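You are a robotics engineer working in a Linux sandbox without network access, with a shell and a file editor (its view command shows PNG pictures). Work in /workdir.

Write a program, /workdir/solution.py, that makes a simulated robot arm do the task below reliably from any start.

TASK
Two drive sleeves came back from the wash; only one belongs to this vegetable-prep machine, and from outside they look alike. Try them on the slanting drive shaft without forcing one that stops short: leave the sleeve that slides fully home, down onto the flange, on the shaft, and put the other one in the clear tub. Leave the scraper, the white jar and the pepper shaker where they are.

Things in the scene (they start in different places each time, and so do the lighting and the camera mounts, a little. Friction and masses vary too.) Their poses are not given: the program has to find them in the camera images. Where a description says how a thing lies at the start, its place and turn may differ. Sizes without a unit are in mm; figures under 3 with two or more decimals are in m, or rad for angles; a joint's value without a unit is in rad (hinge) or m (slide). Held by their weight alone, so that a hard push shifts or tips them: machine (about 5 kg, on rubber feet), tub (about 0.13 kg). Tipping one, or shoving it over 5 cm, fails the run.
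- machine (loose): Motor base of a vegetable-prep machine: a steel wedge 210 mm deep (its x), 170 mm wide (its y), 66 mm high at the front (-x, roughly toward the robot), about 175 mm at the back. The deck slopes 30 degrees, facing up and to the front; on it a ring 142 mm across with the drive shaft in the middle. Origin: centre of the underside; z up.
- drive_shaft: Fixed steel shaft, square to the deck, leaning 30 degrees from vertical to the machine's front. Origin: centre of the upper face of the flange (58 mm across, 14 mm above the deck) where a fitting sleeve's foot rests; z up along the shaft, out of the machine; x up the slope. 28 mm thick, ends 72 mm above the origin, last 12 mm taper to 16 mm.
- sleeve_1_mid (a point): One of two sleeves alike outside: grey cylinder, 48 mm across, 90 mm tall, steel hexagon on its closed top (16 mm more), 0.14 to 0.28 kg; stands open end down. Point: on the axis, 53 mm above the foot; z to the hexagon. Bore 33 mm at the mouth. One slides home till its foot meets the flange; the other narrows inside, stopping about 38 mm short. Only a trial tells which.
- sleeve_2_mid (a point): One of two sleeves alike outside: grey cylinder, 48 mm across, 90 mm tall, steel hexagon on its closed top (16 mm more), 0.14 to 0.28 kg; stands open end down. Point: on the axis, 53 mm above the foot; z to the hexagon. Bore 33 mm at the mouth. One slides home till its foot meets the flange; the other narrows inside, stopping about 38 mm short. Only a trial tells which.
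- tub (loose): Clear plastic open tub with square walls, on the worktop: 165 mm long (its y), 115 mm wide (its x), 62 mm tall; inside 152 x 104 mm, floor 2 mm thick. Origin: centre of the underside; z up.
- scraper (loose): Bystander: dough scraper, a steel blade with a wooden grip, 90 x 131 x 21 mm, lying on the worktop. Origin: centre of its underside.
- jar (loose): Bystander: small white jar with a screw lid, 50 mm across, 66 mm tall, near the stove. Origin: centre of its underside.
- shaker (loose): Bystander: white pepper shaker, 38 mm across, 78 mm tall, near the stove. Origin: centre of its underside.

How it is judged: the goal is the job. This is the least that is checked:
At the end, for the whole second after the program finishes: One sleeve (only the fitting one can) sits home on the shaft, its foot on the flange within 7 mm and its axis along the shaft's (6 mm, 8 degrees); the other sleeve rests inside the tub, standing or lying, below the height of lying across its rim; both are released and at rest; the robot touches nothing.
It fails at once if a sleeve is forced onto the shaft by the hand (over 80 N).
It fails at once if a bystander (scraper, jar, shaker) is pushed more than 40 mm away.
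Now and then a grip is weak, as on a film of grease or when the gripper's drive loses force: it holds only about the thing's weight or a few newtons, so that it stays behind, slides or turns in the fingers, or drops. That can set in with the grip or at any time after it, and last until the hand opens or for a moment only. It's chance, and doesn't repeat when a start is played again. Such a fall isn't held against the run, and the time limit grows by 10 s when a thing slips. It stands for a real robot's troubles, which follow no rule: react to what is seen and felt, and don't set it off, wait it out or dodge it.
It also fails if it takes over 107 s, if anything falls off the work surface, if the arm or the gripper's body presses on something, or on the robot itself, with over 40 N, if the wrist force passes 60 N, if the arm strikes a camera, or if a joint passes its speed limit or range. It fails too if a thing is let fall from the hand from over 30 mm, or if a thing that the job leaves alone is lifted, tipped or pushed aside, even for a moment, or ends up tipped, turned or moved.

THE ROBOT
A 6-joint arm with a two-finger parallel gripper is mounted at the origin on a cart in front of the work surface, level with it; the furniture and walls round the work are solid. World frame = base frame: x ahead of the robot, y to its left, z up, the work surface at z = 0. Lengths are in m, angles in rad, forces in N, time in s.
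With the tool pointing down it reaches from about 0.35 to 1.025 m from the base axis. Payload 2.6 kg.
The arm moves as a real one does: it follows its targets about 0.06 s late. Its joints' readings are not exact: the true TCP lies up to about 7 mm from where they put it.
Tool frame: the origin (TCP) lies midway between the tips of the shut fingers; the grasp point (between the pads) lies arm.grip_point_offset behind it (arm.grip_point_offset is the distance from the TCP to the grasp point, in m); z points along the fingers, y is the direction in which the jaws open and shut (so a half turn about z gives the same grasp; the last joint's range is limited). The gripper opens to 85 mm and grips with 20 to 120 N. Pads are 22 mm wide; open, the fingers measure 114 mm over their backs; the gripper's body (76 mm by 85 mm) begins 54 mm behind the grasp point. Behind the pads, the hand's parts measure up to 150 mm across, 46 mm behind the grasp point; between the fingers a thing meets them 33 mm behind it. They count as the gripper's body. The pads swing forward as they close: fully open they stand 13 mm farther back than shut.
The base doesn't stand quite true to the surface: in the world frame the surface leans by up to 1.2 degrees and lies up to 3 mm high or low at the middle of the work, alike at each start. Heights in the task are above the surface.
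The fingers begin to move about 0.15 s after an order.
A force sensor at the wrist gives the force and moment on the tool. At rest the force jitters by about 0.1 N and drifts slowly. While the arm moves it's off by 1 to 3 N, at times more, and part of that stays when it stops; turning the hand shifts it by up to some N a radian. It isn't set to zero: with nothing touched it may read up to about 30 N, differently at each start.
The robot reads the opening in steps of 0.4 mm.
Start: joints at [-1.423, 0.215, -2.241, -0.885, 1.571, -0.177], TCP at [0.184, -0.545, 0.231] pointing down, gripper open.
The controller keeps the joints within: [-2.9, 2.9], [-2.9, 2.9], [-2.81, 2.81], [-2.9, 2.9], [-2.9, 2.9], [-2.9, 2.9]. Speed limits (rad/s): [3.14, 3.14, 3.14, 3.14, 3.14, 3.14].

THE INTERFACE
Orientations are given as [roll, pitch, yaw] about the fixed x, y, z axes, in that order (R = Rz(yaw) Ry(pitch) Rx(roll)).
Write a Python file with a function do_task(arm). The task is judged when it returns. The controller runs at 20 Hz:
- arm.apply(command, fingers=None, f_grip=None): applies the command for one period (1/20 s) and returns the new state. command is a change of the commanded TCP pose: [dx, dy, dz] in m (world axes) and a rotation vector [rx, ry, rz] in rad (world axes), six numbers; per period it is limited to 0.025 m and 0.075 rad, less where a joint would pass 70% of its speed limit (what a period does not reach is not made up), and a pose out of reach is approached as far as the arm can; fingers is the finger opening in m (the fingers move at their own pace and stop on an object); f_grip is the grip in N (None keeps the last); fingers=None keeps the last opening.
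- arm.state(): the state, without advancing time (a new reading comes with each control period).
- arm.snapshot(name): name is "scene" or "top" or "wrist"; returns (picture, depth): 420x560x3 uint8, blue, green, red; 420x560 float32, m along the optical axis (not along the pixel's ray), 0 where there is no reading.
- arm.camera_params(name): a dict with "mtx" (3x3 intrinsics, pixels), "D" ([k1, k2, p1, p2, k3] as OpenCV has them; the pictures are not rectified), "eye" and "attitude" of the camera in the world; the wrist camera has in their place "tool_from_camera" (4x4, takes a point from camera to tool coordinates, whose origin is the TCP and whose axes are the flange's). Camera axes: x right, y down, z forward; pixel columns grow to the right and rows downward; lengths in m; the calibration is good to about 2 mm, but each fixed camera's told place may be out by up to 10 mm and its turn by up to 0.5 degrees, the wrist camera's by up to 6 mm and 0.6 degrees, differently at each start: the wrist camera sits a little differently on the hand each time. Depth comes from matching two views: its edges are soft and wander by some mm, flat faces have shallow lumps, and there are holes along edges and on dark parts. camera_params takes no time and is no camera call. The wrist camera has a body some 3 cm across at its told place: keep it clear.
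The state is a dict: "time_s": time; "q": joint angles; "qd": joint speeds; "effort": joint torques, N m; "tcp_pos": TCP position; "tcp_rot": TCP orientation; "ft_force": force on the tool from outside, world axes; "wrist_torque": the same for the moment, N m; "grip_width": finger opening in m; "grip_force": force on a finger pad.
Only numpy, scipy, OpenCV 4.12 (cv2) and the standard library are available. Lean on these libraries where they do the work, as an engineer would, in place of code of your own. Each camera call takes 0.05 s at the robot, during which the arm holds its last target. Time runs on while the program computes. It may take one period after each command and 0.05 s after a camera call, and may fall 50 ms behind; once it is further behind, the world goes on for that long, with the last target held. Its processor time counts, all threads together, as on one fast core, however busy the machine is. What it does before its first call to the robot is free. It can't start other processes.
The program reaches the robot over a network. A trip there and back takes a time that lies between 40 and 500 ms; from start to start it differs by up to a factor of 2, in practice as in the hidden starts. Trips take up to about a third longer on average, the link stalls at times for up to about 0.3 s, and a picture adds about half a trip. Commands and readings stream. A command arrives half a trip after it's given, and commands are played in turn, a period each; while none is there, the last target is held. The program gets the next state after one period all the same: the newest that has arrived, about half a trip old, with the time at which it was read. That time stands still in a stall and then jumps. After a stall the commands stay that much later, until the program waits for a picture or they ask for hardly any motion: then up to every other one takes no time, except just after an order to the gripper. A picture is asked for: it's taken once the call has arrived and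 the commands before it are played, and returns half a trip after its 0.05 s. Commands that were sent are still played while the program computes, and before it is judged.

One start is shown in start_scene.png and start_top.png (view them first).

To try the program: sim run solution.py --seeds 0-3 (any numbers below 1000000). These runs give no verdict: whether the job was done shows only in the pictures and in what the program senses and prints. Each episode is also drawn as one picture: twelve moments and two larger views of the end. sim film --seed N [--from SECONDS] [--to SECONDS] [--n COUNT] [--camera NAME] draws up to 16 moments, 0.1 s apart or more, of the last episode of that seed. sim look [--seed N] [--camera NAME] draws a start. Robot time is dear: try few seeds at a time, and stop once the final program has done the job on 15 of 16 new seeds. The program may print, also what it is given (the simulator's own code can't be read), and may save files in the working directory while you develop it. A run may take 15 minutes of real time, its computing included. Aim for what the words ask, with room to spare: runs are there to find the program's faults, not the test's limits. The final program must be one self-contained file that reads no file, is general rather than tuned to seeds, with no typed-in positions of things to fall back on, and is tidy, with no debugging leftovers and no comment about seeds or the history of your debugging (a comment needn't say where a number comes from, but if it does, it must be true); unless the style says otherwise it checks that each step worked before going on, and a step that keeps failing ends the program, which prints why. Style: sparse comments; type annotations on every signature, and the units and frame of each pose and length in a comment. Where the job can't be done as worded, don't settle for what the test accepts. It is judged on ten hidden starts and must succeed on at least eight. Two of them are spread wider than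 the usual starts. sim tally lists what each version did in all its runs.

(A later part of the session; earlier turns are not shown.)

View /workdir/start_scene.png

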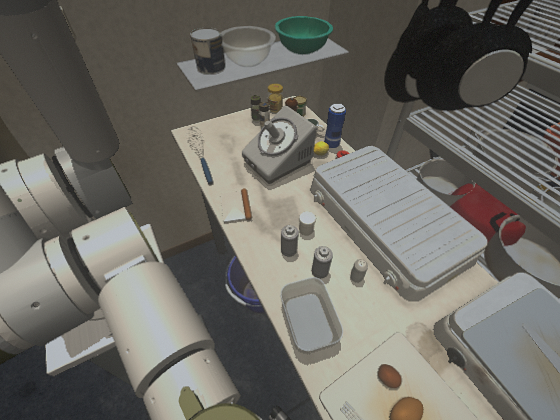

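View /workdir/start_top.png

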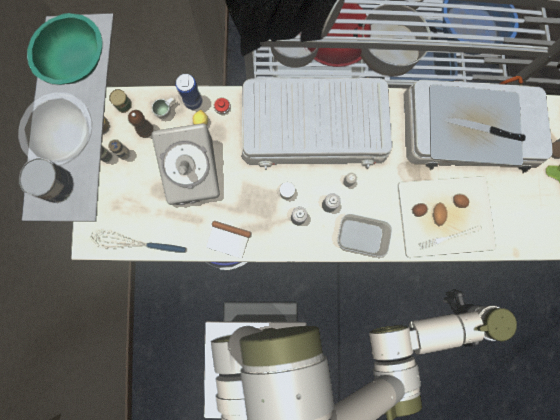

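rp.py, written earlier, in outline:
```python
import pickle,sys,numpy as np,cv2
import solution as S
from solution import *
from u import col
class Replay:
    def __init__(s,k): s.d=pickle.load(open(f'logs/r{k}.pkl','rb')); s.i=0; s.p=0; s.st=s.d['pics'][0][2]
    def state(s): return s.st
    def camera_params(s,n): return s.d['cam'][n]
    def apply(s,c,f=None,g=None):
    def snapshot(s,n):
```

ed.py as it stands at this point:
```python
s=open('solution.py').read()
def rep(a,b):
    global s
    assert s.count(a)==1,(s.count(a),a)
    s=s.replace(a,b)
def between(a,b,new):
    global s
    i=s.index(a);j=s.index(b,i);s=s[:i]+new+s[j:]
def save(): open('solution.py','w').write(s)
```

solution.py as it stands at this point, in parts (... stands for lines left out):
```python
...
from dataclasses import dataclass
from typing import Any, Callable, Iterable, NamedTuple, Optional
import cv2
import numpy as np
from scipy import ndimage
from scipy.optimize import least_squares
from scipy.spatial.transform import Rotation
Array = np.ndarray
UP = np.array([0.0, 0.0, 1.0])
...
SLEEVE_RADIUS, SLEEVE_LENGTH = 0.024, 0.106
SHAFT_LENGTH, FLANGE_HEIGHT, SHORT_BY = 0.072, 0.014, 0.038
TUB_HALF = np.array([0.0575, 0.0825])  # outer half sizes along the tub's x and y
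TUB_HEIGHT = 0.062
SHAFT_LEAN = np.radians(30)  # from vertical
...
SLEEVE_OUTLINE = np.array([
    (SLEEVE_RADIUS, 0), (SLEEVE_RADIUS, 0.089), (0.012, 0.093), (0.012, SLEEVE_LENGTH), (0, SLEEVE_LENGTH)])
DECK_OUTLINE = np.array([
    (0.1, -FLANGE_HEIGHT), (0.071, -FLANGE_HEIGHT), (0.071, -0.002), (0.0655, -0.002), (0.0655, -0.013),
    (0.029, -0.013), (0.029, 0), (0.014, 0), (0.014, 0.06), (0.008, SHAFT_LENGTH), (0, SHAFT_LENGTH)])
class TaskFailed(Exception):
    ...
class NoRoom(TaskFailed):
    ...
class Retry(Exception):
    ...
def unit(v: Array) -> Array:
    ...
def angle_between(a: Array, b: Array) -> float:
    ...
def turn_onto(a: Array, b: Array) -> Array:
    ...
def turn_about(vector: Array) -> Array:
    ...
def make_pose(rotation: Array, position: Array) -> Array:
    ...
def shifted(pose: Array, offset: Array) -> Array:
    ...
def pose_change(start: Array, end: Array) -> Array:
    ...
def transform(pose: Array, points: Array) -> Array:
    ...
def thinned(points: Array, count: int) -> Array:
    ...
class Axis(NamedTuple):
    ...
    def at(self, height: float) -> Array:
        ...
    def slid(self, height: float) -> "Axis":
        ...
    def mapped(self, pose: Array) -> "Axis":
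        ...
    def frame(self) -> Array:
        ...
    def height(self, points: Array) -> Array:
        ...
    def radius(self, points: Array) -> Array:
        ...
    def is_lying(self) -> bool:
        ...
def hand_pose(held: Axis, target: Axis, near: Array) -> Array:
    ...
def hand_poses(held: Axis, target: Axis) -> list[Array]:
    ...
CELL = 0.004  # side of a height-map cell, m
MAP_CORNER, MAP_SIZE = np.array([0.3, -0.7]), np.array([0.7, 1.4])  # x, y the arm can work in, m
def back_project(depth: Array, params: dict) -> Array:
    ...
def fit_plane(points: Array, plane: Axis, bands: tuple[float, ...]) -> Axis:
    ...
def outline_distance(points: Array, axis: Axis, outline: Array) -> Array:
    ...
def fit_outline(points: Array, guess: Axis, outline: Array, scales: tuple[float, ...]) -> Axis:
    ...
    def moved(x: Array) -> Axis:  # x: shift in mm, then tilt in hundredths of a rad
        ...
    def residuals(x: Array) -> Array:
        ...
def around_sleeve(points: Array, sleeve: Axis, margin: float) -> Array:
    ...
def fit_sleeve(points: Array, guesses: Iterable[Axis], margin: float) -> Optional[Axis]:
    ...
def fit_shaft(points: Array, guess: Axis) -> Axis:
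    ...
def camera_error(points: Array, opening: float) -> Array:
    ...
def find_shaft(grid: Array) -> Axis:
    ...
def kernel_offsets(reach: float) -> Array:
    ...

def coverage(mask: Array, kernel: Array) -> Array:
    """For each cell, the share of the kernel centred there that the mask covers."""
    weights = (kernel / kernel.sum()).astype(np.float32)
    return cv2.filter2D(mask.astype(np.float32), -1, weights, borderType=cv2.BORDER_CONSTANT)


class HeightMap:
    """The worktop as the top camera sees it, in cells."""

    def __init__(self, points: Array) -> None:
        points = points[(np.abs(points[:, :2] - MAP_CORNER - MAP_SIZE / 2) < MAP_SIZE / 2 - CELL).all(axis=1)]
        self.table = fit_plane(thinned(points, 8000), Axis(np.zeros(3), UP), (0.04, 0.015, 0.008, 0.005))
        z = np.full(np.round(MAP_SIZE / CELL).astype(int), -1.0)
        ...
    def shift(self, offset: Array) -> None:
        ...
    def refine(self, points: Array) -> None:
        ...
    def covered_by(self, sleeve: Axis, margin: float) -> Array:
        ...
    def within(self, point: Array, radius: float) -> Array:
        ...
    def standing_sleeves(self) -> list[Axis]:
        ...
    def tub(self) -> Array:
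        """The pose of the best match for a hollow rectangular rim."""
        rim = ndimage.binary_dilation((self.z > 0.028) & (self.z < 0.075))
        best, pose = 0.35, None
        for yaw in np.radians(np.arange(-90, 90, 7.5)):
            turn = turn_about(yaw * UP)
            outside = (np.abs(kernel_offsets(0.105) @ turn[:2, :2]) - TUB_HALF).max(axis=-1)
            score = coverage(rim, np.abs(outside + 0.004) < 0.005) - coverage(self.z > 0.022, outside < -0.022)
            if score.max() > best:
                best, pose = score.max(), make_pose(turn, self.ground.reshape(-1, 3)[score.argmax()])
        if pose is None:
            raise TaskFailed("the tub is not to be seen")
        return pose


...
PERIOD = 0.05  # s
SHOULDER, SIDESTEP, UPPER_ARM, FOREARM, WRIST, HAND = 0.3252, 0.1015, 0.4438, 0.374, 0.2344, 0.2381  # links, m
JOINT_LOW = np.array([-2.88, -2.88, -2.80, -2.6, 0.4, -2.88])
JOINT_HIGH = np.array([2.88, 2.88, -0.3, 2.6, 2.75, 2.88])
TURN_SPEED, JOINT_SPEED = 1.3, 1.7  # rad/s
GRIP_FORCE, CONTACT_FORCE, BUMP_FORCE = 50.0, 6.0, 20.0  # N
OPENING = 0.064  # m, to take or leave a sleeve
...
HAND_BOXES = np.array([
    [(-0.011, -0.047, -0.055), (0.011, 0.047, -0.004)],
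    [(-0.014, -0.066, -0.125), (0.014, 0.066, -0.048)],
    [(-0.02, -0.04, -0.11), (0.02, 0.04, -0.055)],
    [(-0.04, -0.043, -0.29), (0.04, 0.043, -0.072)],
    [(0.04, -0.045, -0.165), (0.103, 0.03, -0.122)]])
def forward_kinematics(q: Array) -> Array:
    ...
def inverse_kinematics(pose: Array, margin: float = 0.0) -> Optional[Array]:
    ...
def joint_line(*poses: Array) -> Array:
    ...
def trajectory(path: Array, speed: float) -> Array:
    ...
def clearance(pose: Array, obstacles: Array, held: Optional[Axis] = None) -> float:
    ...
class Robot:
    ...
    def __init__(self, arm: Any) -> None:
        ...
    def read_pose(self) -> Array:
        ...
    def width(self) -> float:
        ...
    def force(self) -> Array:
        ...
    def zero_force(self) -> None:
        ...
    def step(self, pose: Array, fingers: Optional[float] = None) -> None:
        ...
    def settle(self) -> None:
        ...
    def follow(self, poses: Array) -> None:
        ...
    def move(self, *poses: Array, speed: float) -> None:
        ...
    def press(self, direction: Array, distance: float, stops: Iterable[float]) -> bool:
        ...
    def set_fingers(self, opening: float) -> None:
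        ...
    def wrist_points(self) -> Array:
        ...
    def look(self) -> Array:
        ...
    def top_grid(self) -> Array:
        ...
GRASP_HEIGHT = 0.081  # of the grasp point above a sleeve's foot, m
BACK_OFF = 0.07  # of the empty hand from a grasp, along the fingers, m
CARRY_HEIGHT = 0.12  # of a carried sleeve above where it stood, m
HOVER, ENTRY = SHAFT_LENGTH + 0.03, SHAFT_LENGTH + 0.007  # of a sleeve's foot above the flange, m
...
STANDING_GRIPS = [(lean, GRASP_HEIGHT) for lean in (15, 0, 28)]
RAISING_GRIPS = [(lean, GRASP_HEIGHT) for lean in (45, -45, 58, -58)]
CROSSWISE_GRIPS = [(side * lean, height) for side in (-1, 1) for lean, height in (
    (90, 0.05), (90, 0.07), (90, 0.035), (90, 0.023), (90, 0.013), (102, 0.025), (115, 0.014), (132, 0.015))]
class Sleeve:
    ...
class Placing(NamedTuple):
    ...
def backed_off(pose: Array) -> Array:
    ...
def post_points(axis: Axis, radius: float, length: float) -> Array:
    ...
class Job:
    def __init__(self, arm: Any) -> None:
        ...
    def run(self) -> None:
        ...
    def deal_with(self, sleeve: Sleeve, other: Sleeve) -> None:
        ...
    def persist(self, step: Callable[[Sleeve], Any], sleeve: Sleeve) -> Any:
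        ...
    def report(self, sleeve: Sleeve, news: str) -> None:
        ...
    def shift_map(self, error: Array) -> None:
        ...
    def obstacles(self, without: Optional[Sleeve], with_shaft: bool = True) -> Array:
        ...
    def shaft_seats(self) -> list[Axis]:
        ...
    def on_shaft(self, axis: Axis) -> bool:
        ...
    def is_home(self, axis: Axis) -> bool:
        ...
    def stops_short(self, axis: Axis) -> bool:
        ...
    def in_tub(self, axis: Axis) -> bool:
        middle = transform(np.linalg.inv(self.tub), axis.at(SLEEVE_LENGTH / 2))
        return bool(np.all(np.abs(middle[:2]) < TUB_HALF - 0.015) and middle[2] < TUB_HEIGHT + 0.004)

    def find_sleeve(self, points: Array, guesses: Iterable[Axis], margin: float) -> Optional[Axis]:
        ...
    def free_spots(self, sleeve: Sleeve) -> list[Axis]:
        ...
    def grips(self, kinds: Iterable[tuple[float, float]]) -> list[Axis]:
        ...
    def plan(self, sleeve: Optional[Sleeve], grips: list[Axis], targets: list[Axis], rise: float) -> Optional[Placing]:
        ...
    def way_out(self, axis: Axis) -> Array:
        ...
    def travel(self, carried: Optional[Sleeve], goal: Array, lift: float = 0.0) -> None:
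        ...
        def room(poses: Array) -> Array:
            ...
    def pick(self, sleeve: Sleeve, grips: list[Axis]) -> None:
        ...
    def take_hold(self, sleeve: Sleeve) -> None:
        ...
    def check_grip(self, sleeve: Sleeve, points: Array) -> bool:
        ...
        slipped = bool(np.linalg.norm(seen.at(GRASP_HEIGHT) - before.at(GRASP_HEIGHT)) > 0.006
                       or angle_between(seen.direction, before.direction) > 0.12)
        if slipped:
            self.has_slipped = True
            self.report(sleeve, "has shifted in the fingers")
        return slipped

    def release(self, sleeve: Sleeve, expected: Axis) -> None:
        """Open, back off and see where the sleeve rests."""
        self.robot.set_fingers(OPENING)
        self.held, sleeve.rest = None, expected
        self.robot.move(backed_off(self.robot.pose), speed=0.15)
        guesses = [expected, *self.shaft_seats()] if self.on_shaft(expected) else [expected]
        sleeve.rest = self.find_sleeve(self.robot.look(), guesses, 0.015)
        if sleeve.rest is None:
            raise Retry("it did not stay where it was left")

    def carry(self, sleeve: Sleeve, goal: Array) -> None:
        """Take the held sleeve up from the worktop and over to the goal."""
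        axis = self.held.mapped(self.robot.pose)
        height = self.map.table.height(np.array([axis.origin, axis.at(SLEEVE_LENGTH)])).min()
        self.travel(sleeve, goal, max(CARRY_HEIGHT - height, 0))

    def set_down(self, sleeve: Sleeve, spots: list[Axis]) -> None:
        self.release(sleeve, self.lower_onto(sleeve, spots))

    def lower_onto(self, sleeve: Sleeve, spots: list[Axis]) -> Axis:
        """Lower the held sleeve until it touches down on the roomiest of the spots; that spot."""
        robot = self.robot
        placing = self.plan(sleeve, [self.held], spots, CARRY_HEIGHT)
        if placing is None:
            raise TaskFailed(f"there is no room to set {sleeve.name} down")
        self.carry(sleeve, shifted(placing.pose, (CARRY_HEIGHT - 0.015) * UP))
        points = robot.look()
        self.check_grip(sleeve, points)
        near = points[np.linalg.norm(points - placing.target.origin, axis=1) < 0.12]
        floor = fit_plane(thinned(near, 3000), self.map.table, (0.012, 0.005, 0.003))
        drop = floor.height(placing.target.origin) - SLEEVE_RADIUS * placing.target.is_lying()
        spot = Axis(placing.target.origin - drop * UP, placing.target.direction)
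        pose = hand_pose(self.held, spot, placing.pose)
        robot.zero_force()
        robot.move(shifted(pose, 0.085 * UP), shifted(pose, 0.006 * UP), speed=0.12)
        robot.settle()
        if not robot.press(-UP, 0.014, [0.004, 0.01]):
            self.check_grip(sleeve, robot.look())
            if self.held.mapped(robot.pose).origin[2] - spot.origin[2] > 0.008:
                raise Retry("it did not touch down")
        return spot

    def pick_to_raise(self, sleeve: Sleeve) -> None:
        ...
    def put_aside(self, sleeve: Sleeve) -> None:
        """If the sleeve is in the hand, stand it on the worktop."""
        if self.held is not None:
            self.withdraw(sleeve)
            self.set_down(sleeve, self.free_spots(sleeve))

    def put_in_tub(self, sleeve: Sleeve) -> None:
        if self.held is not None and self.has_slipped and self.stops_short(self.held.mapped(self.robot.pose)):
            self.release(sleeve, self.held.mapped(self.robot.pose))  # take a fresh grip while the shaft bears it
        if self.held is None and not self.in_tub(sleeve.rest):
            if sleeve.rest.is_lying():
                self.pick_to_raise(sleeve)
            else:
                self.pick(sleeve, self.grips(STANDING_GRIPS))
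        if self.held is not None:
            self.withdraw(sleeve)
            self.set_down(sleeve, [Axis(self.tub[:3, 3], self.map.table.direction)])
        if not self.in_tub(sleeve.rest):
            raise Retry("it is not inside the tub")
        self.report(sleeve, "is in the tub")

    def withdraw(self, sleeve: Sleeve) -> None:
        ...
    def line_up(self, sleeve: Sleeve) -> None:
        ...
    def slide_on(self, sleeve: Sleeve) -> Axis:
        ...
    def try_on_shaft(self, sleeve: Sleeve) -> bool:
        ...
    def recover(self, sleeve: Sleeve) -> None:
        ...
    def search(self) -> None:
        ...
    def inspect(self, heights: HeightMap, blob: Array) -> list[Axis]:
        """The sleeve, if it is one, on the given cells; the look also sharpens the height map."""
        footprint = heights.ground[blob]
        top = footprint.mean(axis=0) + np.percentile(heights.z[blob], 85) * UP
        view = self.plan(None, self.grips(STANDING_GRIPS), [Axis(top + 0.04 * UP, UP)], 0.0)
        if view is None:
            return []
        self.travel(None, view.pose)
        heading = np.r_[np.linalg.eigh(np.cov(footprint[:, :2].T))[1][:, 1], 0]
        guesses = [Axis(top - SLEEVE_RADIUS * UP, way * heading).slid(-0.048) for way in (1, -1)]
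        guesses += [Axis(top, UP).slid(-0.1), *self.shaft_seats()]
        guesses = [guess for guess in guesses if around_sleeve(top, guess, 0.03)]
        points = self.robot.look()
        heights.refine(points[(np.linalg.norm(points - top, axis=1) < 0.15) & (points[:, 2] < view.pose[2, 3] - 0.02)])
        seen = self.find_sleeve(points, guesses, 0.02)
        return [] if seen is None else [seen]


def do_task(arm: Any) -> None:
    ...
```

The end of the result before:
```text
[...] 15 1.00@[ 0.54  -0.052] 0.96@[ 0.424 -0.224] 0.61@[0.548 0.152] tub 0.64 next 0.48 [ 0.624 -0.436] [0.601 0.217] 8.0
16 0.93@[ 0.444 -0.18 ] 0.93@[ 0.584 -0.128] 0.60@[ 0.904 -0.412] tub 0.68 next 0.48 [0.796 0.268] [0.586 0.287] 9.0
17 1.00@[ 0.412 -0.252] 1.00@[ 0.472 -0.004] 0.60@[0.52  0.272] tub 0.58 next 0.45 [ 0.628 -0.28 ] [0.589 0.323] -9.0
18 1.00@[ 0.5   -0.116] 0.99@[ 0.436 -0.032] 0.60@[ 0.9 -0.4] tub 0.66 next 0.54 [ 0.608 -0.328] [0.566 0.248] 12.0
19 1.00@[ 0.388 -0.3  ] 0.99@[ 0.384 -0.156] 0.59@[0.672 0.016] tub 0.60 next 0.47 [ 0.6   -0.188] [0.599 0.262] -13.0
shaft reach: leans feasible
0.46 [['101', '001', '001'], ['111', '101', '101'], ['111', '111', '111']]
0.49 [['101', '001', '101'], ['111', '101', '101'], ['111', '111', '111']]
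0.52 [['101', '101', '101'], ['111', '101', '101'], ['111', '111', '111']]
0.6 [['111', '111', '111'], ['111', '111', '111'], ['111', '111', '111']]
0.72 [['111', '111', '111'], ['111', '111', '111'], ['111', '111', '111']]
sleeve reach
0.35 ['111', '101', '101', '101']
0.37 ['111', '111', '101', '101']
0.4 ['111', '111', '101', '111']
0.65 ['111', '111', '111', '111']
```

```bash
cd /workdir; cat > t4.py <<'E'
from rp import *
import time
seen=set()
for k in range(20):
    r=Replay(k);j=Job(r);m=j.map
    key=tuple(j.tub[:2,3].round(2))
    if key in seen: continue
    seen.add(key);out=''
    for lo in (.015,.02,.025):
        t=time.time()
        raised=m.z>lo
        rim = ndimage.binary_dilation(raised & (ndimage.maximum_filter(m.z,5) < 0.075));S=[]
        for yaw in np.radians(np.arange(-90, 90, 7.5)):
            local=kernel_offsets(0.105) @ turn_about(yaw*UP)[:2, :2]
            outside = (np.abs(local) - TUB_HALF).max(axis=-1)
            S.append(coverage(rim, np.abs(outside + 0.004) < 0.005) - coverage(raised, outside < -0.022))
        S=np.max(S,0);a=S.max();p=m.ground.reshape(-1,3)[S.argmax()];S[m.within(j.tub[:3,3],.06)]=0
        out+=f" | {a:.2f} {S.max():.2f} {(p-j.tub[:3,3])[:2]} {m.ground.reshape(-1,3)[S.argmax()][:2]}"
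    print(k,out)
rows=[]
for k in (1,2,3,4,5,6):
    r=Replay(k);R=Robot(r);n=[x for x in r.d['notes'] if x[0]=='set_down'][0]
    pic=[p for p in r.d['pics'] if n[3]<p[3]<n[4]][0];st=r.d['log'][pic[3]][2];dep=pic[1][1]
    T=make_pose(Rotation.from_euler("xyz",st["tcp_rot"]).as_matrix(),st["tcp_pos"])
    P=transform(T@R.mount,back_project(dep,R.camera)[dep>0])[::2];P=P[(P[:,2]>.03)&(P[:,2]<.085)]
    a=np.zeros((500,500,3),np.uint8);uv=(250-(P[:,:2]-T[:2,3])*1600).astype(int).clip(0,499);o=np.argsort(P[:,2]);a[uv[o,0],uv[o,1]]=col(P[o,2:],.03,.085,np.ones((len(P),1),bool))[:,0];rows.append(a)
cv2.imwrite('m.png',np.vstack([np.hstack(rows[:3]),np.hstack(rows[3:])]))
E
python3 t4.py
```

View /workdir/m.png

```text
0  | 0.92 0.58 [ 0.004 -0.004] [0.436 0.24 ] | 0.81 0.52 [0.004 0.   ] [0.436 0.224] | 0.70 0.41 [0.004 0.   ] [0.808 0.256]
1  | 0.89 0.52 [ 0.004 -0.004] [0.784 0.28 ] | 0.80 0.49 [ 0.    -0.004] [0.784 0.28 ] | 0.68 0.45 [ 0.    -0.004] [ 0.48  -0.504]
2  | 0.92 0.50 [0.004 0.   ] [ 0.456 -0.62 ] | 0.89 0.36 [0.004 0.   ] [ 0.52  -0.232] | 0.71 0.32 [0. 0.] [0.812 0.264]
3  | 0.92 0.53 [0. 0.] [ 0.468 -0.504] | 0.88 0.46 [ 0.    -0.004] [ 0.572 -0.324] | 0.78 0.43 [ 0.    -0.004] [ 0.572 -0.324]
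4  | 0.97 0.50 [ 0.    -0.004] [0.448 0.236] | 0.93 0.42 [ 0.    -0.004] [ 0.54  -0.372] | 0.81 0.43 [ 0.    -0.004] [0.812 0.268]
5  | 0.92 0.45 [0. 0.] [ 0.576 -0.144] | 0.79 0.40 [0. 0.] [ 0.576 -0.144] | 0.69 0.36 [0. 0.] [ 0.568 -0.388]
6  | 0.92 0.48 [0.    0.004] [ 0.464 -0.616] | 0.87 0.42 [0.    0.004] [0.824 0.268] | 0.73 0.42 [0.    0.004] [0.82  0.268]
7  | 0.96 0.53 [ 0.004 -0.004] [0.448 0.216] | 0.88 0.45 [ 0.004 -0.004] [0.8   0.272] | 0.71 0.42 [0.004 0.   ] [ 0.52  -0.512]
8  | 0.91 0.59 [0. 0.] [0.44 0.34] | 0.86 0.50 [0. 0.] [0.44  0.324] | 0.71 0.43 [0. 0.] [0.444 0.348]
9  | 0.95 0.53 [0.004 0.   ] [0.44 0.26] | 0.90 0.48 [ 0.    -0.004] [0.44  0.272] | 0.77 0.41 [0. 0.] [0.8   0.264]
18  | 0.92 0.52 [0.004 0.   ] [0.792 0.268] | 0.86 0.48 [0. 0.] [0.792 0.268] | 0.76 0.43 [0. 0.] [0.792 0.268]
```

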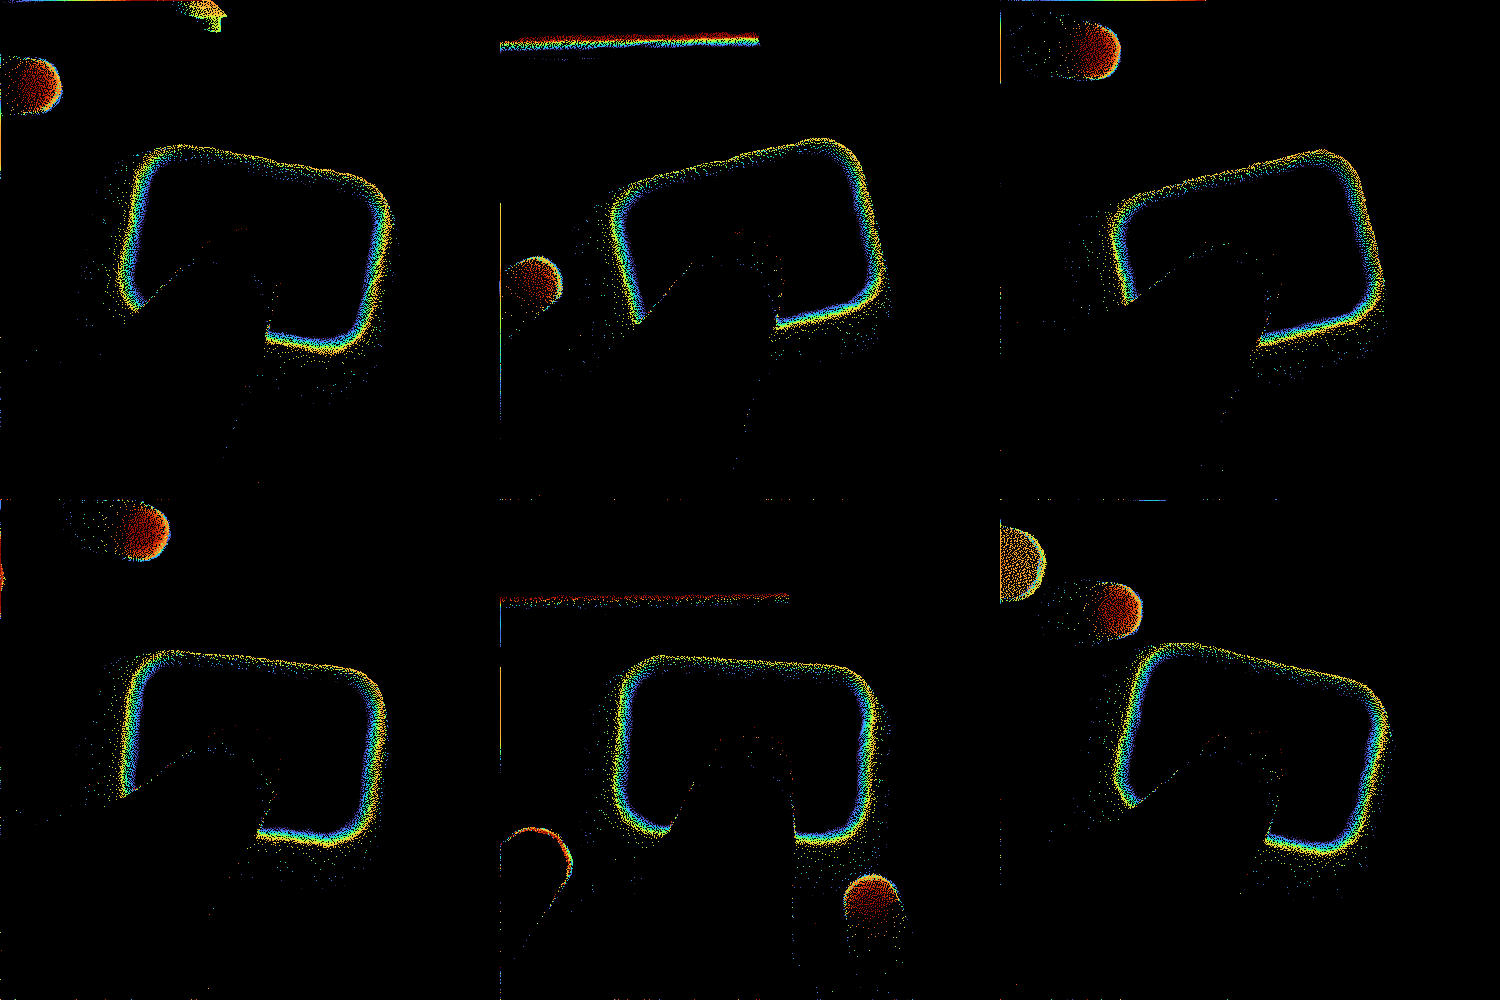

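```bash
cd /workdir; cat > e8.py <<'E'
from ed import *
between('        rim = ndimage.binary_dilation((self.z > 0.028)','            if score.max() > best','''        raised = self.z > 0.018
        rim = ndimage.binary_dilation(raised & (ndimage.maximum_filter(self.z, 5) < TUB_HEIGHT + 0.013))
        best, pose = 0.5, None
        for yaw in np.radians(np.arange(-90, 90, 7.5)):
            turn = turn_about(yaw * UP)
            outside = outside_tub(kernel_offsets(0.105) @ turn[:2, :2])
            score = coverage(rim, np.abs(outside + 0.004) < 0.005) - coverage(raised, outside < -0.022)
''')
rep('''class HeightMap:''','''def outside_tub(points: Array) -> Array:
    """How far (m) points in the tub's frame lie outside its walls, seen from above."""
    return (np.abs(points[..., :2]) - TUB_HALF).max(axis=-1)


class HeightMap:''')
rep("np.all(np.abs(middle[:2]) < TUB_HALF - 0.015) and","outside_tub(middle) < -0.015 and")
rep('''    def release(self, sleeve: Sleeve, expected: Axis) -> None:
        """Open, back off and see where the sleeve rests."""''','''    def release(self, sleeve: Sleeve, expected: Axis) -> Array:
        """Open, back off and see where the sleeve rests; returns the points seen."""''')
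rep('''        sleeve.rest = self.find_sleeve(self.robot.look(), guesses, 0.015)
        if sleeve.rest is None:
            raise Retry("it did not stay where it was left")
''','''        points = self.robot.look()
        sleeve.rest = self.find_sleeve(points, guesses, 0.015)
        if sleeve.rest is None:
            raise Retry("it did not stay where it was left")
        return points
''')
rep('''    def set_down(self, sleeve: Sleeve, spots: list[Axis]) -> None:
        self.release(sleeve, self.lower_onto(sleeve, spots))

''','')
rep("self.set_down(sleeve, self.free_spots(sleeve))","self.release(sleeve, self.lower_onto(sleeve, self.free_spots(sleeve)))")
rep('''            self.set_down(sleeve, [Axis(self.tub[:3, 3], self.map.table.direction)])
''','''            spot = self.lower_onto(sleeve, [Axis(self.tub[:3, 3], self.map.table.direction)])
            points = transform(np.linalg.inv(self.tub), self.release(sleeve, spot))
            if np.sum((np.abs(outside_tub(points)) < 0.018) & (np.abs(points[:, 2] - 0.05) < 0.015)) < 300:
                sleeve.rest = None
                raise Retry("the tub's rim is not round it")
''')
between("        near = points[np.linalg.norm(points - placing.target.origin","        spot = Axis(placing.target",'''        floor = self.map.table.height(points[np.linalg.norm(points - placing.target.origin, axis=1) < 0.12])
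        floor = floor[np.abs(floor) < 0.012]
        level = (np.median(floor) if len(floor) > 100 else 0.0) + SLEEVE_RADIUS * placing.target.is_lying()
        drop = self.map.table.height(placing.target.origin) - level
''')
save()
E
python3 e8.py; sed -i 's/"set_down"/"lower_onto"/' mk.py; sed -n '/^class Robot/,$p' solution.py; wc -l solution.py; awk 'length>120{print FILENAME": "FNR}' solution.py
```

```text
class Robot:
    """Moves, grips and pictures, allowing for the delay of the link."""

    def __init__(self, arm: Any) -> None:
        self.arm = arm
        self.state = arm.state()
        self.clock = self.state["time_s"]  # the time the newest reading would bear but for stalls
        self.pose = self.read_pose()  # where the commands sent so far take the hand
        self.rest_force = np.array(self.state["ft_force"])
        self.camera = arm.camera_params("wrist")
        self.mount = np.array(self.camera["tool_from_camera"])
        self.mount[:3, 3] -= camera_error(self.wrist_points(), self.width())

    def read_pose(self) -> Array:
        return make_pose(Rotation.from_euler("xyz", self.state["tcp_rot"]).as_matrix(), self.state["tcp_pos"])

    def width(self) -> float:
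        return float(self.state["grip_width"])

    def force(self) -> Array:
        return self.state["ft_force"] - self.rest_force

    def zero_force(self) -> None:
        self.rest_force = np.array(self.state["ft_force"])

    def step(self, pose: Array, fingers: Optional[float] = None) -> None:
        self.state = self.arm.apply(pose_change(self.pose, pose), fingers, GRIP_FORCE)
        self.clock = max(self.clock + PERIOD, self.state["time_s"])
        self.pose = pose

    def settle(self) -> None:
        """Wait until the readings have caught up and show the arm at rest."""
        due = self.clock + 0.45
        while self.clock < due + 2:
            self.step(self.pose)
            if self.state["time_s"] > due and np.abs(self.state["qd"]).max() < 0.02:
                break
        self.pose = self.read_pose()

    def follow(self, poses: Array) -> None:
        """Run through hand poses, one a period; back out if the hand meets something."""
        for i, pose in enumerate(poses):
            self.step(pose)
            if i > 15 and np.linalg.norm(self.force()) > BUMP_FORCE:
                for back in poses[max(i - 20, 0):i][::-1]:
                    self.step(back)
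                raise Retry("the hand met something on its way")

    def move(self, *poses: Array, speed: float) -> None:
        """Go in straight lines through the hand poses at up to speed (m/s)."""
        self.follow(trajectory(joint_line(self.pose, *poses), speed))

    def press(self, direction: Array, distance: float, stops: Iterable[float]) -> bool:
        """Feel forward by up to distance (m); True if something stopped the hand.

        The commands run only a little ahead of the readings, least near the distances (m) at
        which a stop is expected. That bounds the force however late the readings come.
        """
        start, width, sent = self.pose, self.width(), 0.0
        for _ in range(600):
            reached = (self.state["tcp_pos"] - start[:3, 3]) @ direction
            if -self.force() @ direction > CONTACT_FORCE or np.linalg.norm(self.force()) > 2 * CONTACT_FORCE:
                self.step(shifted(start, min(sent, reached - 0.0003) * direction))
                return True
            if (sent == distance and reached > distance - 0.002) or abs(self.width() - width) > 0.004:
                return False
            lead = 0.0025 if any(abs(sent - stop) < 0.004 for stop in stops) else 0.004
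            sent = max(sent, min(distance, sent + lead / 9, reached + lead))
            self.step(shifted(start, sent * direction))
        raise Retry("the hand makes no headway")

    def set_fingers(self, opening: float) -> None:
        """Order an opening (m) and wait until the fingers have stopped."""
        due, widths = self.clock + 0.75, {}
        while self.clock < due + 2:
            self.step(self.pose, opening)
            widths[self.state["time_s"]] = self.width()
            if self.state["time_s"] > due and np.ptp(list(widths.values())[-3:]) < 0.0006:
                break

    def wrist_points(self) -> Array:
        """What the wrist camera sees, m, tool frame."""
        depth = self.arm.snapshot("wrist")[1]
        return transform(self.mount, back_project(depth, self.camera)[(depth > 0) & (depth < 0.6)])

    def look(self) -> Array:
        """Come to rest; what the wrist camera then sees, without the hand itself."""
        self.settle()
        points = self.wrist_points()[::2]
        self.step(self.pose)
        self.pose = self.read_pose()
        x, y, z = points.T
        own = (z < -0.053) | ((z < 0.003) & (np.abs(y) > self.width() / 2 - 0.0015) & (np.abs(x) < 0.025))
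        return transform(self.pose, points[~own])

    def top_grid(self) -> Array:
        """One point per pixel of the top camera; NaN where there is no reading."""
        params = self.arm.camera_params("top")
        camera = make_pose(Rotation.from_euler("xyz", params["attitude"]).as_matrix(), params["eye"])
        return transform(camera, back_project(self.arm.snapshot("top")[1], params))


# ---------------------------------------------------------------- the job

GRASP_HEIGHT = 0.081  # of the grasp point above a sleeve's foot, m
BACK_OFF = 0.07  # of the empty hand from a grasp, along the fingers, m
CARRY_HEIGHT = 0.12  # of a carried sleeve above where it stood, m
HOVER, ENTRY = SHAFT_LENGTH + 0.03, SHAFT_LENGTH + 0.007  # of a sleeve's foot above the flange, m

# Grips as (angle between hand and sleeve in degrees, positive toward the camera's side;
# height of the grasp point above the sleeve's foot in m), the preferred ones first.
STANDING_GRIPS = [(lean, GRASP_HEIGHT) for lean in (15, 0, 28)]
RAISING_GRIPS = [(lean, GRASP_HEIGHT) for lean in (45, -45, 58, -58)]
CROSSWISE_GRIPS = [(side * lean, height) for side in (-1, 1) for lean, height in (
    (90, 0.05), (90, 0.07), (90, 0.035), (90, 0.023), (90, 0.013), (102, 0.025), (115, 0.014), (132, 0.015))]


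@dataclass(eq=False)
class Sleeve:
    name: str
    rest: Optional[Axis]  # where it last rested; None when it has to be searched for
    fits: Optional[bool] = None  # None until it has been tried


class Placing(NamedTuple):
    pose: Array  # of the hand
    held: Axis  # the sleeve, tool frame
    target: Axis  # the sleeve


def backed_off(pose: Array) -> Array:
    return shifted(pose, -BACK_OFF * pose[:3, 2])


def post_points(axis: Axis, radius: float, length: float) -> Array:
    """Points on a cylinder's surface; radius and length in m."""
    angle, height = np.meshgrid(np.linspace(0, 2 * np.pi, 16, endpoint=False), np.linspace(0, length, 10))
    ring = np.dstack([radius * np.cos(angle), radius * np.sin(angle), height])
    return transform(axis.frame(), ring.reshape(-1, 3))


class Job:
    def __init__(self, arm: Any) -> None:
        self.robot = Robot(arm)
        self.park = self.robot.pose
        self.grip_offset = arm.grip_point_offset
        self.held: Optional[Axis] = None  # the sleeve in the hand, tool frame
        self.has_slipped = False  # since the fingers last shut
        grid = self.robot.top_grid()
        self.map = HeightMap(grid[np.isfinite(grid[..., 2])])
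        self.shaft = find_shaft(grid)
        self.tub = self.map.tub()
        self.sleeves = [Sleeve(f"sleeve {i + 1}", rest) for i, rest in enumerate(self.map.standing_sleeves())]
        for sleeve in self.sleeves:
            self.map.z[self.map.covered_by(sleeve.rest, 0.013)] = 0
        self.map_error = np.zeros(3)  # from the top camera's places to the hand's, m
        self.map_checked = False
        self.shift_map(-self.map.table.origin[2] * UP)

    def run(self) -> None:
        first, second = sorted(self.sleeves, key=lambda s: np.linalg.norm(s.rest.origin - self.park[:3, 3]))
        try:
            self.deal_with(first, second)
        except NoRoom as trouble:
            self.report(first, f"has to wait: {trouble}")
            self.deal_with(second, first)
            self.deal_with(first, second)
        else:
            self.deal_with(second, first)

    def deal_with(self, sleeve: Sleeve, other: Sleeve) -> None:
        if sleeve.fits is None and not other.fits:
            sleeve.fits = self.persist(self.try_on_shaft, sleeve)
        if sleeve.fits is False and other.fits is False:
            self.put_aside(sleeve)
            raise TaskFailed("both sleeves stop short")
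        if not sleeve.fits:
            self.persist(self.put_in_tub, sleeve)

    def persist(self, step: Callable[[Sleeve], Any], sleeve: Sleeve) -> Any:
        for attempt in range(6):
            try:
                if attempt:
                    self.recover(sleeve)
                return step(sleeve)
            except Retry as trouble:
                self.report(sleeve, f"gives trouble: {trouble}")
        raise TaskFailed(f"{step.__name__} keeps failing for {sleeve.name}")

    def report(self, sleeve: Sleeve, news: str) -> None:
        print(f"{self.robot.clock:.1f} s: {sleeve.name} {news}")

    # ---- the scene

    def shift_map(self, error: Array) -> None:
        """Move all that the top camera placed by its error (m)."""
        self.map_error = self.map_error + error
        self.map.shift(error)
        self.tub = shifted(self.tub, error)
        self.shaft = Axis(self.shaft.origin + error, self.shaft.direction)
        for sleeve in self.sleeves:
            sleeve.rest = Axis(sleeve.rest.origin + error, sleeve.rest.direction)

    def obstacles(self, without: Optional[Sleeve], with_shaft: bool = True) -> Array:
        points = (self.map.ground + self.map.z[..., None] * UP)[self.map.z > 0.015]
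        parts = [points[(self.shaft.radius(points) > 0.05) | (self.shaft.height(points) < -0.04)]]
        parts += [post_points(s.rest, SLEEVE_RADIUS, SLEEVE_LENGTH)
                  for s in self.sleeves if s is not without and s.rest is not None]
        return np.vstack(parts + [post_points(self.shaft, 0.014, SHAFT_LENGTH)] * with_shaft)

    def shaft_seats(self) -> list[Axis]:
        return [self.shaft, self.shaft.slid(SHORT_BY)]

    def on_shaft(self, axis: Axis) -> bool:
        """Whether a sleeve is over the shaft; one that stops short hangs crooked when let go."""
        return bool(self.shaft.radius(axis.origin) < 0.012 and -0.005 < self.shaft.height(axis.origin) < SHAFT_LENGTH
                    and angle_between(axis.direction, self.shaft.direction) < 0.55)

    def is_home(self, axis: Axis) -> bool:
        return bool(np.linalg.norm(axis.origin - self.shaft.origin) < 0.005
                    and angle_between(axis.direction, self.shaft.direction) < 0.1)

    def stops_short(self, axis: Axis) -> bool:
        return self.on_shaft(axis) and bool(abs(self.shaft.height(axis.origin) - SHORT_BY) < 0.012)

    def in_tub(self, axis: Axis) -> bool:
        middle = transform(np.linalg.inv(self.tub), axis.at(SLEEVE_LENGTH / 2))
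        return bool(outside_tub(middle) < -0.015 and middle[2] < TUB_HEIGHT + 0.004)

    def find_sleeve(self, points: Array, guesses: Iterable[Axis], margin: float) -> Optional[Axis]:
        on_deck = (self.shaft.radius(points) < 0.11) & (self.shaft.height(points) < 0.008)
        return fit_sleeve(points[(self.map.table.height(points) > 0.014) & ~on_deck], guesses, margin)

    def free_spots(self, sleeve: Sleeve) -> list[Axis]:
        """Upright places on the bare worktop, as far from things and from its edge as may be."""
        free = np.abs(ndimage.median_filter(self.map.z, 3)) < 0.012
        for other in self.sleeves:
            if other is not sleeve and other.rest is not None:
                free &= ~self.map.covered_by(other.rest, 0.0)
        room = CELL * ndimage.distance_transform_edt(free)
        room[self.map.within(self.tub[:3, 3], 0.11) | ~self.map.within(self.robot.pose[:3, 3], 0.4)] = 0
        spots = []
        while len(spots) < 5 and room.max() > 0.045:
            foot = self.map.ground.reshape(-1, 3)[room.argmax()]
            spots.append(Axis(foot, self.map.table.direction))
            room[self.map.within(foot, 0.05)] = 0
        return spots

    # ---- planning

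    def grips(self, kinds: Iterable[tuple[float, float]]) -> list[Axis]:
        """The sleeve in the tool frame for each grip, given as (degrees, m)."""
        return [Axis(-self.grip_offset * UP, turn_about([0, np.radians(lean), 0]) @ -UP).slid(-height)
                for lean, height in kinds]

    def plan(self, sleeve: Optional[Sleeve], grips: list[Axis], targets: list[Axis], rise: float) -> Optional[Placing]:
        """The roomiest hand pose that has one of the grips on one of the targets.

        The arm must also reach it backed off, and moved by rise (m) the way the sleeve comes out.
        """
        obstacles = self.obstacles(sleeve, with_shaft=not any(map(self.on_shaft, targets)))
        now = self.robot.state["q"]
        best, best_score = None, -np.inf
        for target in targets:
            near = obstacles[np.linalg.norm(obstacles - target.origin, axis=1) < 0.4]
            for rank, held in enumerate(grips):
                for pose in hand_poses(held, target):
                    stops = (pose, backed_off(pose), shifted(pose, rise * self.way_out(target)))
                    joints = [inverse_kinematics(stop, 0.03) for stop in stops if pose[2, 2] < -0.45]
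                    if not joints or any(q is None or abs(q[5]) > 2.7 for q in joints):
                        continue
                    cost = (0.008 * rank / len(grips) + 0.002 * abs(joints[0][5])
                            + 0.001 * np.abs(joints[0] - now).max())
                    room = 0.026  # more than this is worth nothing
                    for stop in stops[::2]:
                        if room > 0.003 and room - cost > best_score:
                            room = min(room, clearance(stop, near, self.held if target.is_lying() else None))
                    if room > 0.003 and room - cost > best_score:
                        best, best_score = Placing(pose, held, target), room - cost
        return best

    def way_out(self, axis: Axis) -> Array:
        return self.shaft.direction if self.on_shaft(axis) else UP

    def travel(self, carried: Optional[Sleeve], goal: Array, lift: float = 0.0) -> None:
        """Rise by at least lift (m), swing over at the lowest level that clears all, and sink to the goal."""
        start = self.robot.pose
        obstacles = self.obstacles(carried)
        obstacles = obstacles[obstacles[:, 2] > min(start[2, 3], goal[2, 3]) - 0.13][::3]

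        def room(poses: Array) -> Array:
            return np.array([clearance(pose, obstacles, self.held) for pose in poses])

        for extra in (0, 0.03, 0.06, 0.1, 0.15):
            level = min(start[2, 3] + lift, goal[2, 3]) + extra
            rising = joint_line(start, shifted(start, max(level - start[2, 3], lift) * UP))
            sinking = joint_line(shifted(goal, max(level - goal[2, 3], 0) * UP), goal)
            poses = trajectory(np.vstack([rising, np.linspace(rising[-1], sinking[0], 25), sinking]),
                               0.4 if carried is None else 0.27)
            # Close to either end, the path need be no roomier than going straight up from there.
< truncated lines 301-327 >
...map_checked = True
        sleeve.rest = seen
        pose = shifted(hand_pose(grasp.held, seen, grasp.pose), 0.003 * seen.is_lying() * UP)
        robot.zero_force()
        robot.move(shifted(pose, -0.8 * BACK_OFF * pose[:3, 2]), pose, speed=0.12)
        self.take_hold(sleeve)

    def take_hold(self, sleeve: Sleeve) -> None:
        """Shut the fingers, lift a little and see that the sleeve has come along."""
        robot, seen = self.robot, sleeve.rest
        robot.set_fingers(0.0)
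        if abs(robot.width() - 2 * SLEEVE_RADIUS) > 0.004:
            self.release(sleeve, seen)
            raise Retry("the fingers did not shut on it")
        self.held, self.has_slipped = seen.mapped(np.linalg.inv(robot.read_pose())), False
        robot.move(shifted(robot.pose, 0.015 * self.way_out(seen)), speed=0.08)
        if self.check_grip(sleeve, robot.look()):
            now = self.held.mapped(robot.pose)
            sag = min((now.at(h) - seen.at(h)) @ self.way_out(seen) for h in (0, SLEEVE_LENGTH))
            robot.move(shifted(robot.pose, -max(sag - 0.003, 0) * self.way_out(seen)), speed=0.05)
            self.release(sleeve, seen)
            raise Retry("it slipped as it was lifted")

    def check_grip(self, sleeve: Sleeve, points: Array) -> bool:
        """Measure the sleeve in the hand anew; True if it has slipped in the fingers."""
        pose, before = self.robot.pose, self.held.mapped(self.robot.pose)
        grasp_point = transform(pose, -self.grip_offset * UP)
        if self.robot.width() < 0.015 or np.sum(np.linalg.norm(points - grasp_point, axis=1) < 0.035) < 60:
            self.held = None
            sleeve.rest = self.find_sleeve(points, [sleeve.rest, *self.shaft_seats()], 0.012)
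            raise Retry("it slipped out of the hand")
        seen = self.find_sleeve(points, [before], 0.008)
        if seen is None:
            turned = [Axis(grasp_point, unit(before.direction + share * (UP - before.direction))) for share in (0, 0.5, 1)]
            guesses = [axis.slid(-GRASP_HEIGHT - sag) for axis in turned for sag in (0.005, 0.025)]
            seen = self.find_sleeve(points, guesses + [sleeve.rest], 0.015)
        if seen is None:
            raise Retry("it can't be made out in the hand")
        self.held = seen.mapped(np.linalg.inv(pose))
        slipped = bool(np.linalg.norm(seen.at(GRASP_HEIGHT) - before.at(GRASP_HEIGHT)) > 0.006
                       or angle_between(seen.direction, before.direction) > 0.12)
        if slipped:
            self.has_slipped = True
            self.report(sleeve, "has shifted in the fingers")
        return slipped

    def release(self, sleeve: Sleeve, expected: Axis) -> Array:
        """Open, back off and see where the sleeve rests; returns the points seen."""
        self.robot.set_fingers(OPENING)
        self.held, sleeve.rest = None, expected
        self.robot.move(backed_off(self.robot.pose), speed=0.15)
        guesses = [expected, *self.shaft_seats()] if self.on_shaft(expected) else [expected]
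        points = self.robot.look()
        sleeve.rest = self.find_sleeve(points, guesses, 0.015)
        if sleeve.rest is None:
            raise Retry("it did not stay where it was left")
        return points

    def carry(self, sleeve: Sleeve, goal: Array) -> None:
        """Take the held sleeve up from the worktop and over to the goal."""
        axis = self.held.mapped(self.robot.pose)
        height = self.map.table.height(np.array([axis.origin, axis.at(SLEEVE_LENGTH)])).min()
        self.travel(sleeve, goal, max(CARRY_HEIGHT - height, 0))

    def lower_onto(self, sleeve: Sleeve, spots: list[Axis]) -> Axis:
        """Lower the held sleeve until it touches down on the roomiest of the spots; that spot."""
        robot = self.robot
        placing = self.plan(sleeve, [self.held], spots, CARRY_HEIGHT)
        if placing is None:
            raise TaskFailed(f"there is no room to set {sleeve.name} down")
        self.carry(sleeve, shifted(placing.pose, (CARRY_HEIGHT - 0.015) * UP))
        points = robot.look()
        self.check_grip(sleeve, points)
        floor = self.map.table.height(points[np.linalg.norm(points - placing.target.origin, axis=1) < 0.12])
        floor = floor[np.abs(floor) < 0.012]
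        level = (np.median(floor) if len(floor) > 100 else 0.0) + SLEEVE_RADIUS * placing.target.is_lying()
        drop = self.map.table.height(placing.target.origin) - level
        spot = Axis(placing.target.origin - drop * UP, placing.target.direction)
        pose = hand_pose(self.held, spot, placing.pose)
        robot.zero_force()
        robot.move(shifted(pose, 0.085 * UP), shifted(pose, 0.006 * UP), speed=0.12)
        robot.settle()
        if not robot.press(-UP, 0.014, [0.004, 0.01]):
            self.check_grip(sleeve, robot.look())
            if self.held.mapped(robot.pose).origin[2] - spot.origin[2] > 0.008:
                raise Retry("it did not touch down")
        return spot

    def pick_to_raise(self, sleeve: Sleeve) -> None:
        """Grip a lying sleeve aslant, so that it can be stood up.

        Where there is no room for that, move it to an open place and change the grip there
        with the fingers astride it, as it would otherwise roll away.
        """
        if self.plan(sleeve, self.grips(RAISING_GRIPS), [sleeve.rest], CARRY_HEIGHT):
            self.pick(sleeve, self.grips(RAISING_GRIPS))
            return
        self.pick(sleeve, self.grips(CROSSWISE_GRIPS))
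        side = -np.sign(self.held.direction[0])
        height = self.held.height(-self.grip_offset * UP)
        changes = self.grips([(90 * side, height), (90 * side, GRASP_HEIGHT), (45 * side, GRASP_HEIGHT)])
        headings = [turn_about(yaw * UP)[:, 0] for yaw in np.radians(np.arange(0, 360, 30))]
        spots = [Axis(spot.at(SLEEVE_RADIUS), heading).slid(-SLEEVE_LENGTH / 2)
                 for spot in self.free_spots(sleeve) for heading in headings]
        spots = [spot for spot in spots if all(self.plan(sleeve, [grip], [spot], CARRY_HEIGHT) for grip in changes[::-1])]
        sleeve.rest = self.lower_onto(sleeve, spots)
        self.robot.set_fingers(OPENING)
        self.held = None
        poses = [shifted(hand_pose(grip, sleeve.rest, self.robot.pose), 0.003 * UP) for grip in changes]
        self.robot.move(*poses, speed=0.1)
        self.take_hold(sleeve)

    def put_aside(self, sleeve: Sleeve) -> None:
        """If the sleeve is in the hand, stand it on the worktop."""
        if self.held is not None:
            self.withdraw(sleeve)
            self.release(sleeve, self.lower_onto(sleeve, self.free_spots(sleeve)))

    def put_in_tub(self, sleeve: Sleeve) -> None:
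        if self.held is not None and self.has_slipped and self.stops_short(self.held.mapped(self.robot.pose)):
            self.release(sleeve, self.held.mapped(self.robot.pose))  # take a fresh grip while the shaft bears it
        if self.held is None and not self.in_tub(sleeve.rest):
            if sleeve.rest.is_lying():
                self.pick_to_raise(sleeve)
            else:
                self.pick(sleeve, self.grips(STANDING_GRIPS))
        if self.held is not None:
            self.withdraw(sleeve)
            spot = self.lower_onto(sleeve, [Axis(self.tub[:3, 3], self.map.table.direction)])
            points = transform(np.linalg.inv(self.tub), self.release(sleeve, spot))
            if np.sum((np.abs(outside_tub(points)) < 0.018) & (np.abs(points[:, 2] - 0.05) < 0.015)) < 300:
                sleeve.rest = None
                raise Retry("the tub's rim is not round it")
        if not self.in_tub(sleeve.rest):
            raise Retry("it is not inside the tub")
        self.report(sleeve, "is in the tub")

    def withdraw(self, sleeve: Sleeve) -> None:
        """If the held sleeve is on the shaft, draw it off."""
        for _ in range(3):
            axis = self.held.mapped(self.robot.pose)
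            gap = self.shaft.height(axis.origin)
            if gap > ENTRY or self.shaft.radius(axis.origin) > 0.04:
                return
            self.robot.move(shifted(self.robot.pose, (HOVER - gap) * self.shaft.direction), speed=0.1)
            self.check_grip(sleeve, self.robot.look())
        raise Retry("it does not come off the shaft")

    def line_up(self, sleeve: Sleeve) -> None:
        """Bring the held sleeve in line with the shaft just off its tip, seeing both in one picture."""
        robot = self.robot
        placing = self.plan(sleeve, [self.held], [self.shaft], HOVER)
        if placing is None:
            raise Retry("it can't reach the shaft as it is held")
        self.carry(sleeve, shifted(placing.pose, HOVER * self.shaft.direction))
        for attempt in range(4):
            points = robot.look()
            slipped = self.check_grip(sleeve, points)
            axis = self.held.mapped(robot.pose)
            self.shaft = fit_shaft(points[~around_sleeve(points, axis, 0.006)], self.shaft)
            robot.zero_force()
            off = self.shaft.radius(np.array([axis.origin, axis.at(SHAFT_LENGTH)])).max()
            pose = hand_pose(self.held, self.shaft.slid(ENTRY), robot.pose)
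            if attempt and off < 0.003:
                robot.move(pose, speed=0.05)
                return
            if attempt and slipped and off > 0.01:
                break
            robot.move(shifted(pose, 0.012 * self.shaft.direction), pose, speed=0.1)
        raise Retry("it does not stay in line with the shaft")

    def slide_on(self, sleeve: Sleeve) -> Axis:
        """Slide the held sleeve down the shaft until it is home or is felt to stop; where it then is."""
        robot = self.robot
        axis = self.held.mapped(robot.pose)
        for _ in range(3):
            gap = self.shaft.height(axis.origin)
            stopped = robot.press(-self.shaft.direction, gap + 0.0005, [gap - SHORT_BY, gap])
            slipped = self.check_grip(sleeve, robot.look())
            axis = self.held.mapped(robot.pose)
            if self.is_home(axis) or (stopped and not slipped) or not self.on_shaft(axis):
                return axis
        raise Retry("it keeps slipping on the shaft")

    def try_on_shaft(self, sleeve: Sleeve) -> bool:
        """True with the sleeve left home on the shaft; False with it stopped short, still in the hand."""
        self.put_aside(sleeve)
        if sleeve.rest.is_lying():
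            self.pick_to_raise(sleeve)
            self.put_aside(sleeve)
        if not self.is_home(sleeve.rest):
            grips = self.grips(STANDING_GRIPS)
            self.pick(sleeve, [grip for grip in grips if self.plan(sleeve, [grip], [self.shaft], HOVER)])
            self.withdraw(sleeve)
            self.line_up(sleeve)
            axis = self.slide_on(sleeve)
            gap = self.shaft.height(axis.origin)
            if self.stops_short(axis):
                self.report(sleeve, f"stops {1000 * gap:.0f} mm short")
                return False
            if not self.is_home(axis):
                raise Retry(f"it caught {1000 * gap:.0f} mm off the flange")
            self.release(sleeve, self.shaft)
            if not self.is_home(sleeve.rest):
                raise Retry("it did not stay home")
        self.report(sleeve, "is home on the shaft")
        return True

    # ---- recovery

    def recover(self, sleeve: Sleeve) -> None:
        """After trouble: know where the sleeve is, and have an empty hand open and clear of it."""
        robot = self.robot
        if self.held is not None:
            self.check_grip(sleeve, robot.look())
        elif sleeve.rest is None:
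            robot.step(robot.pose, OPENING)
            self.search()
        elif around_sleeve(robot.pose[:3, 3], sleeve.rest, 0.01):
            robot.set_fingers(OPENING)
            robot.move(backed_off(robot.pose), speed=0.15)

    def search(self) -> None:
        """Find fallen sleeves as changes in the top camera's view, then look at each from close by."""
        self.travel(None, self.park, 0.04)
        self.robot.settle()
        grid = self.robot.top_grid()
        fresh = HeightMap(grid[np.isfinite(grid[..., 2])])
        fresh.shift(self.map_error)
        self.map_checked = True
        before = self.map.z.clip(min=0)
        changed = ndimage.binary_opening((fresh.z - ndimage.maximum_filter(before, 3) > 0.02) & (fresh.z < 0.3))
        lost, last_seen = [], None
        for sleeve in self.sleeves:
            if sleeve.rest is not None and changed[fresh.covered_by(sleeve.rest, -0.008)].mean() > 0.92:
                changed &= ~fresh.covered_by(sleeve.rest, 0.012)
            else:
                lost.insert(0 if sleeve.rest is not None else len(lost), sleeve)
                last_seen, sleeve.rest = sleeve.rest or last_seen, None
        labels, _ = ndimage.label(changed)
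        areas = CELL ** 2 * np.bincount(labels.ravel(), changed.ravel())
        found = []
        for label in np.argsort(-areas)[:4]:
            if areas[label] > 0.0008 and len(found) < len(lost):
                found += self.inspect(fresh, labels == label)
        if len(found) < len(lost):
            raise Retry("it is nowhere to be seen")
        if last_seen is not None:
            found.sort(key=lambda axis: np.linalg.norm(axis.origin - last_seen.origin))
        for sleeve, axis in zip(lost, found):
            sleeve.rest = axis
        for sleeve in self.sleeves:
            covered = fresh.covered_by(sleeve.rest, 0.013) & (fresh.z - before > 0.01)
            covered &= around_sleeve(fresh.ground + fresh.z[..., None] * UP, sleeve.rest, 0.013)
            fresh.z[covered] = np.minimum(before[covered], self.map.table.height(sleeve.rest.origin))
        self.map, self.tub = fresh, fresh.tub()

    def inspect(self, heights: HeightMap, blob: Array) -> list[Axis]:
        """The sleeve, if it is one, on the given cells; the look also sharpens the height map."""
        footprint = heights.ground[blob]
        top = footprint.mean(axis=0) + np.percentile(heights.z[blob], 85) * UP
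        view = self.plan(None, self.grips(STANDING_GRIPS), [Axis(top + 0.04 * UP, UP)], 0.0)
        if view is None:
            return []
        self.travel(None, view.pose)
        heading = np.r_[np.linalg.eigh(np.cov(footprint[:, :2].T))[1][:, 1], 0]
        guesses = [Axis(top - SLEEVE_RADIUS * UP, way * heading).slid(-0.048) for way in (1, -1)]
        guesses += [Axis(top, UP).slid(-0.1), *self.shaft_seats()]
        guesses = [guess for guess in guesses if around_sleeve(top, guess, 0.03)]
        points = self.robot.look()
        heights.refine(points[(np.linalg.norm(points - top, axis=1) < 0.15) & (points[:, 2] < view.pose[2, 3] - 0.02)])
        seen = self.find_sleeve(points, guesses, 0.02)
        return [] if seen is None else [seen]


def do_task(arm: Any) -> None:
    cv2.setNumThreads(1)
    try:
        Job(arm).run()
        print("Done.")
    except (TaskFailed, Retry) as why:
        print(f"Stopped: {why}")
1044 solution.py
solution.py: 796
solution.py: 867
```

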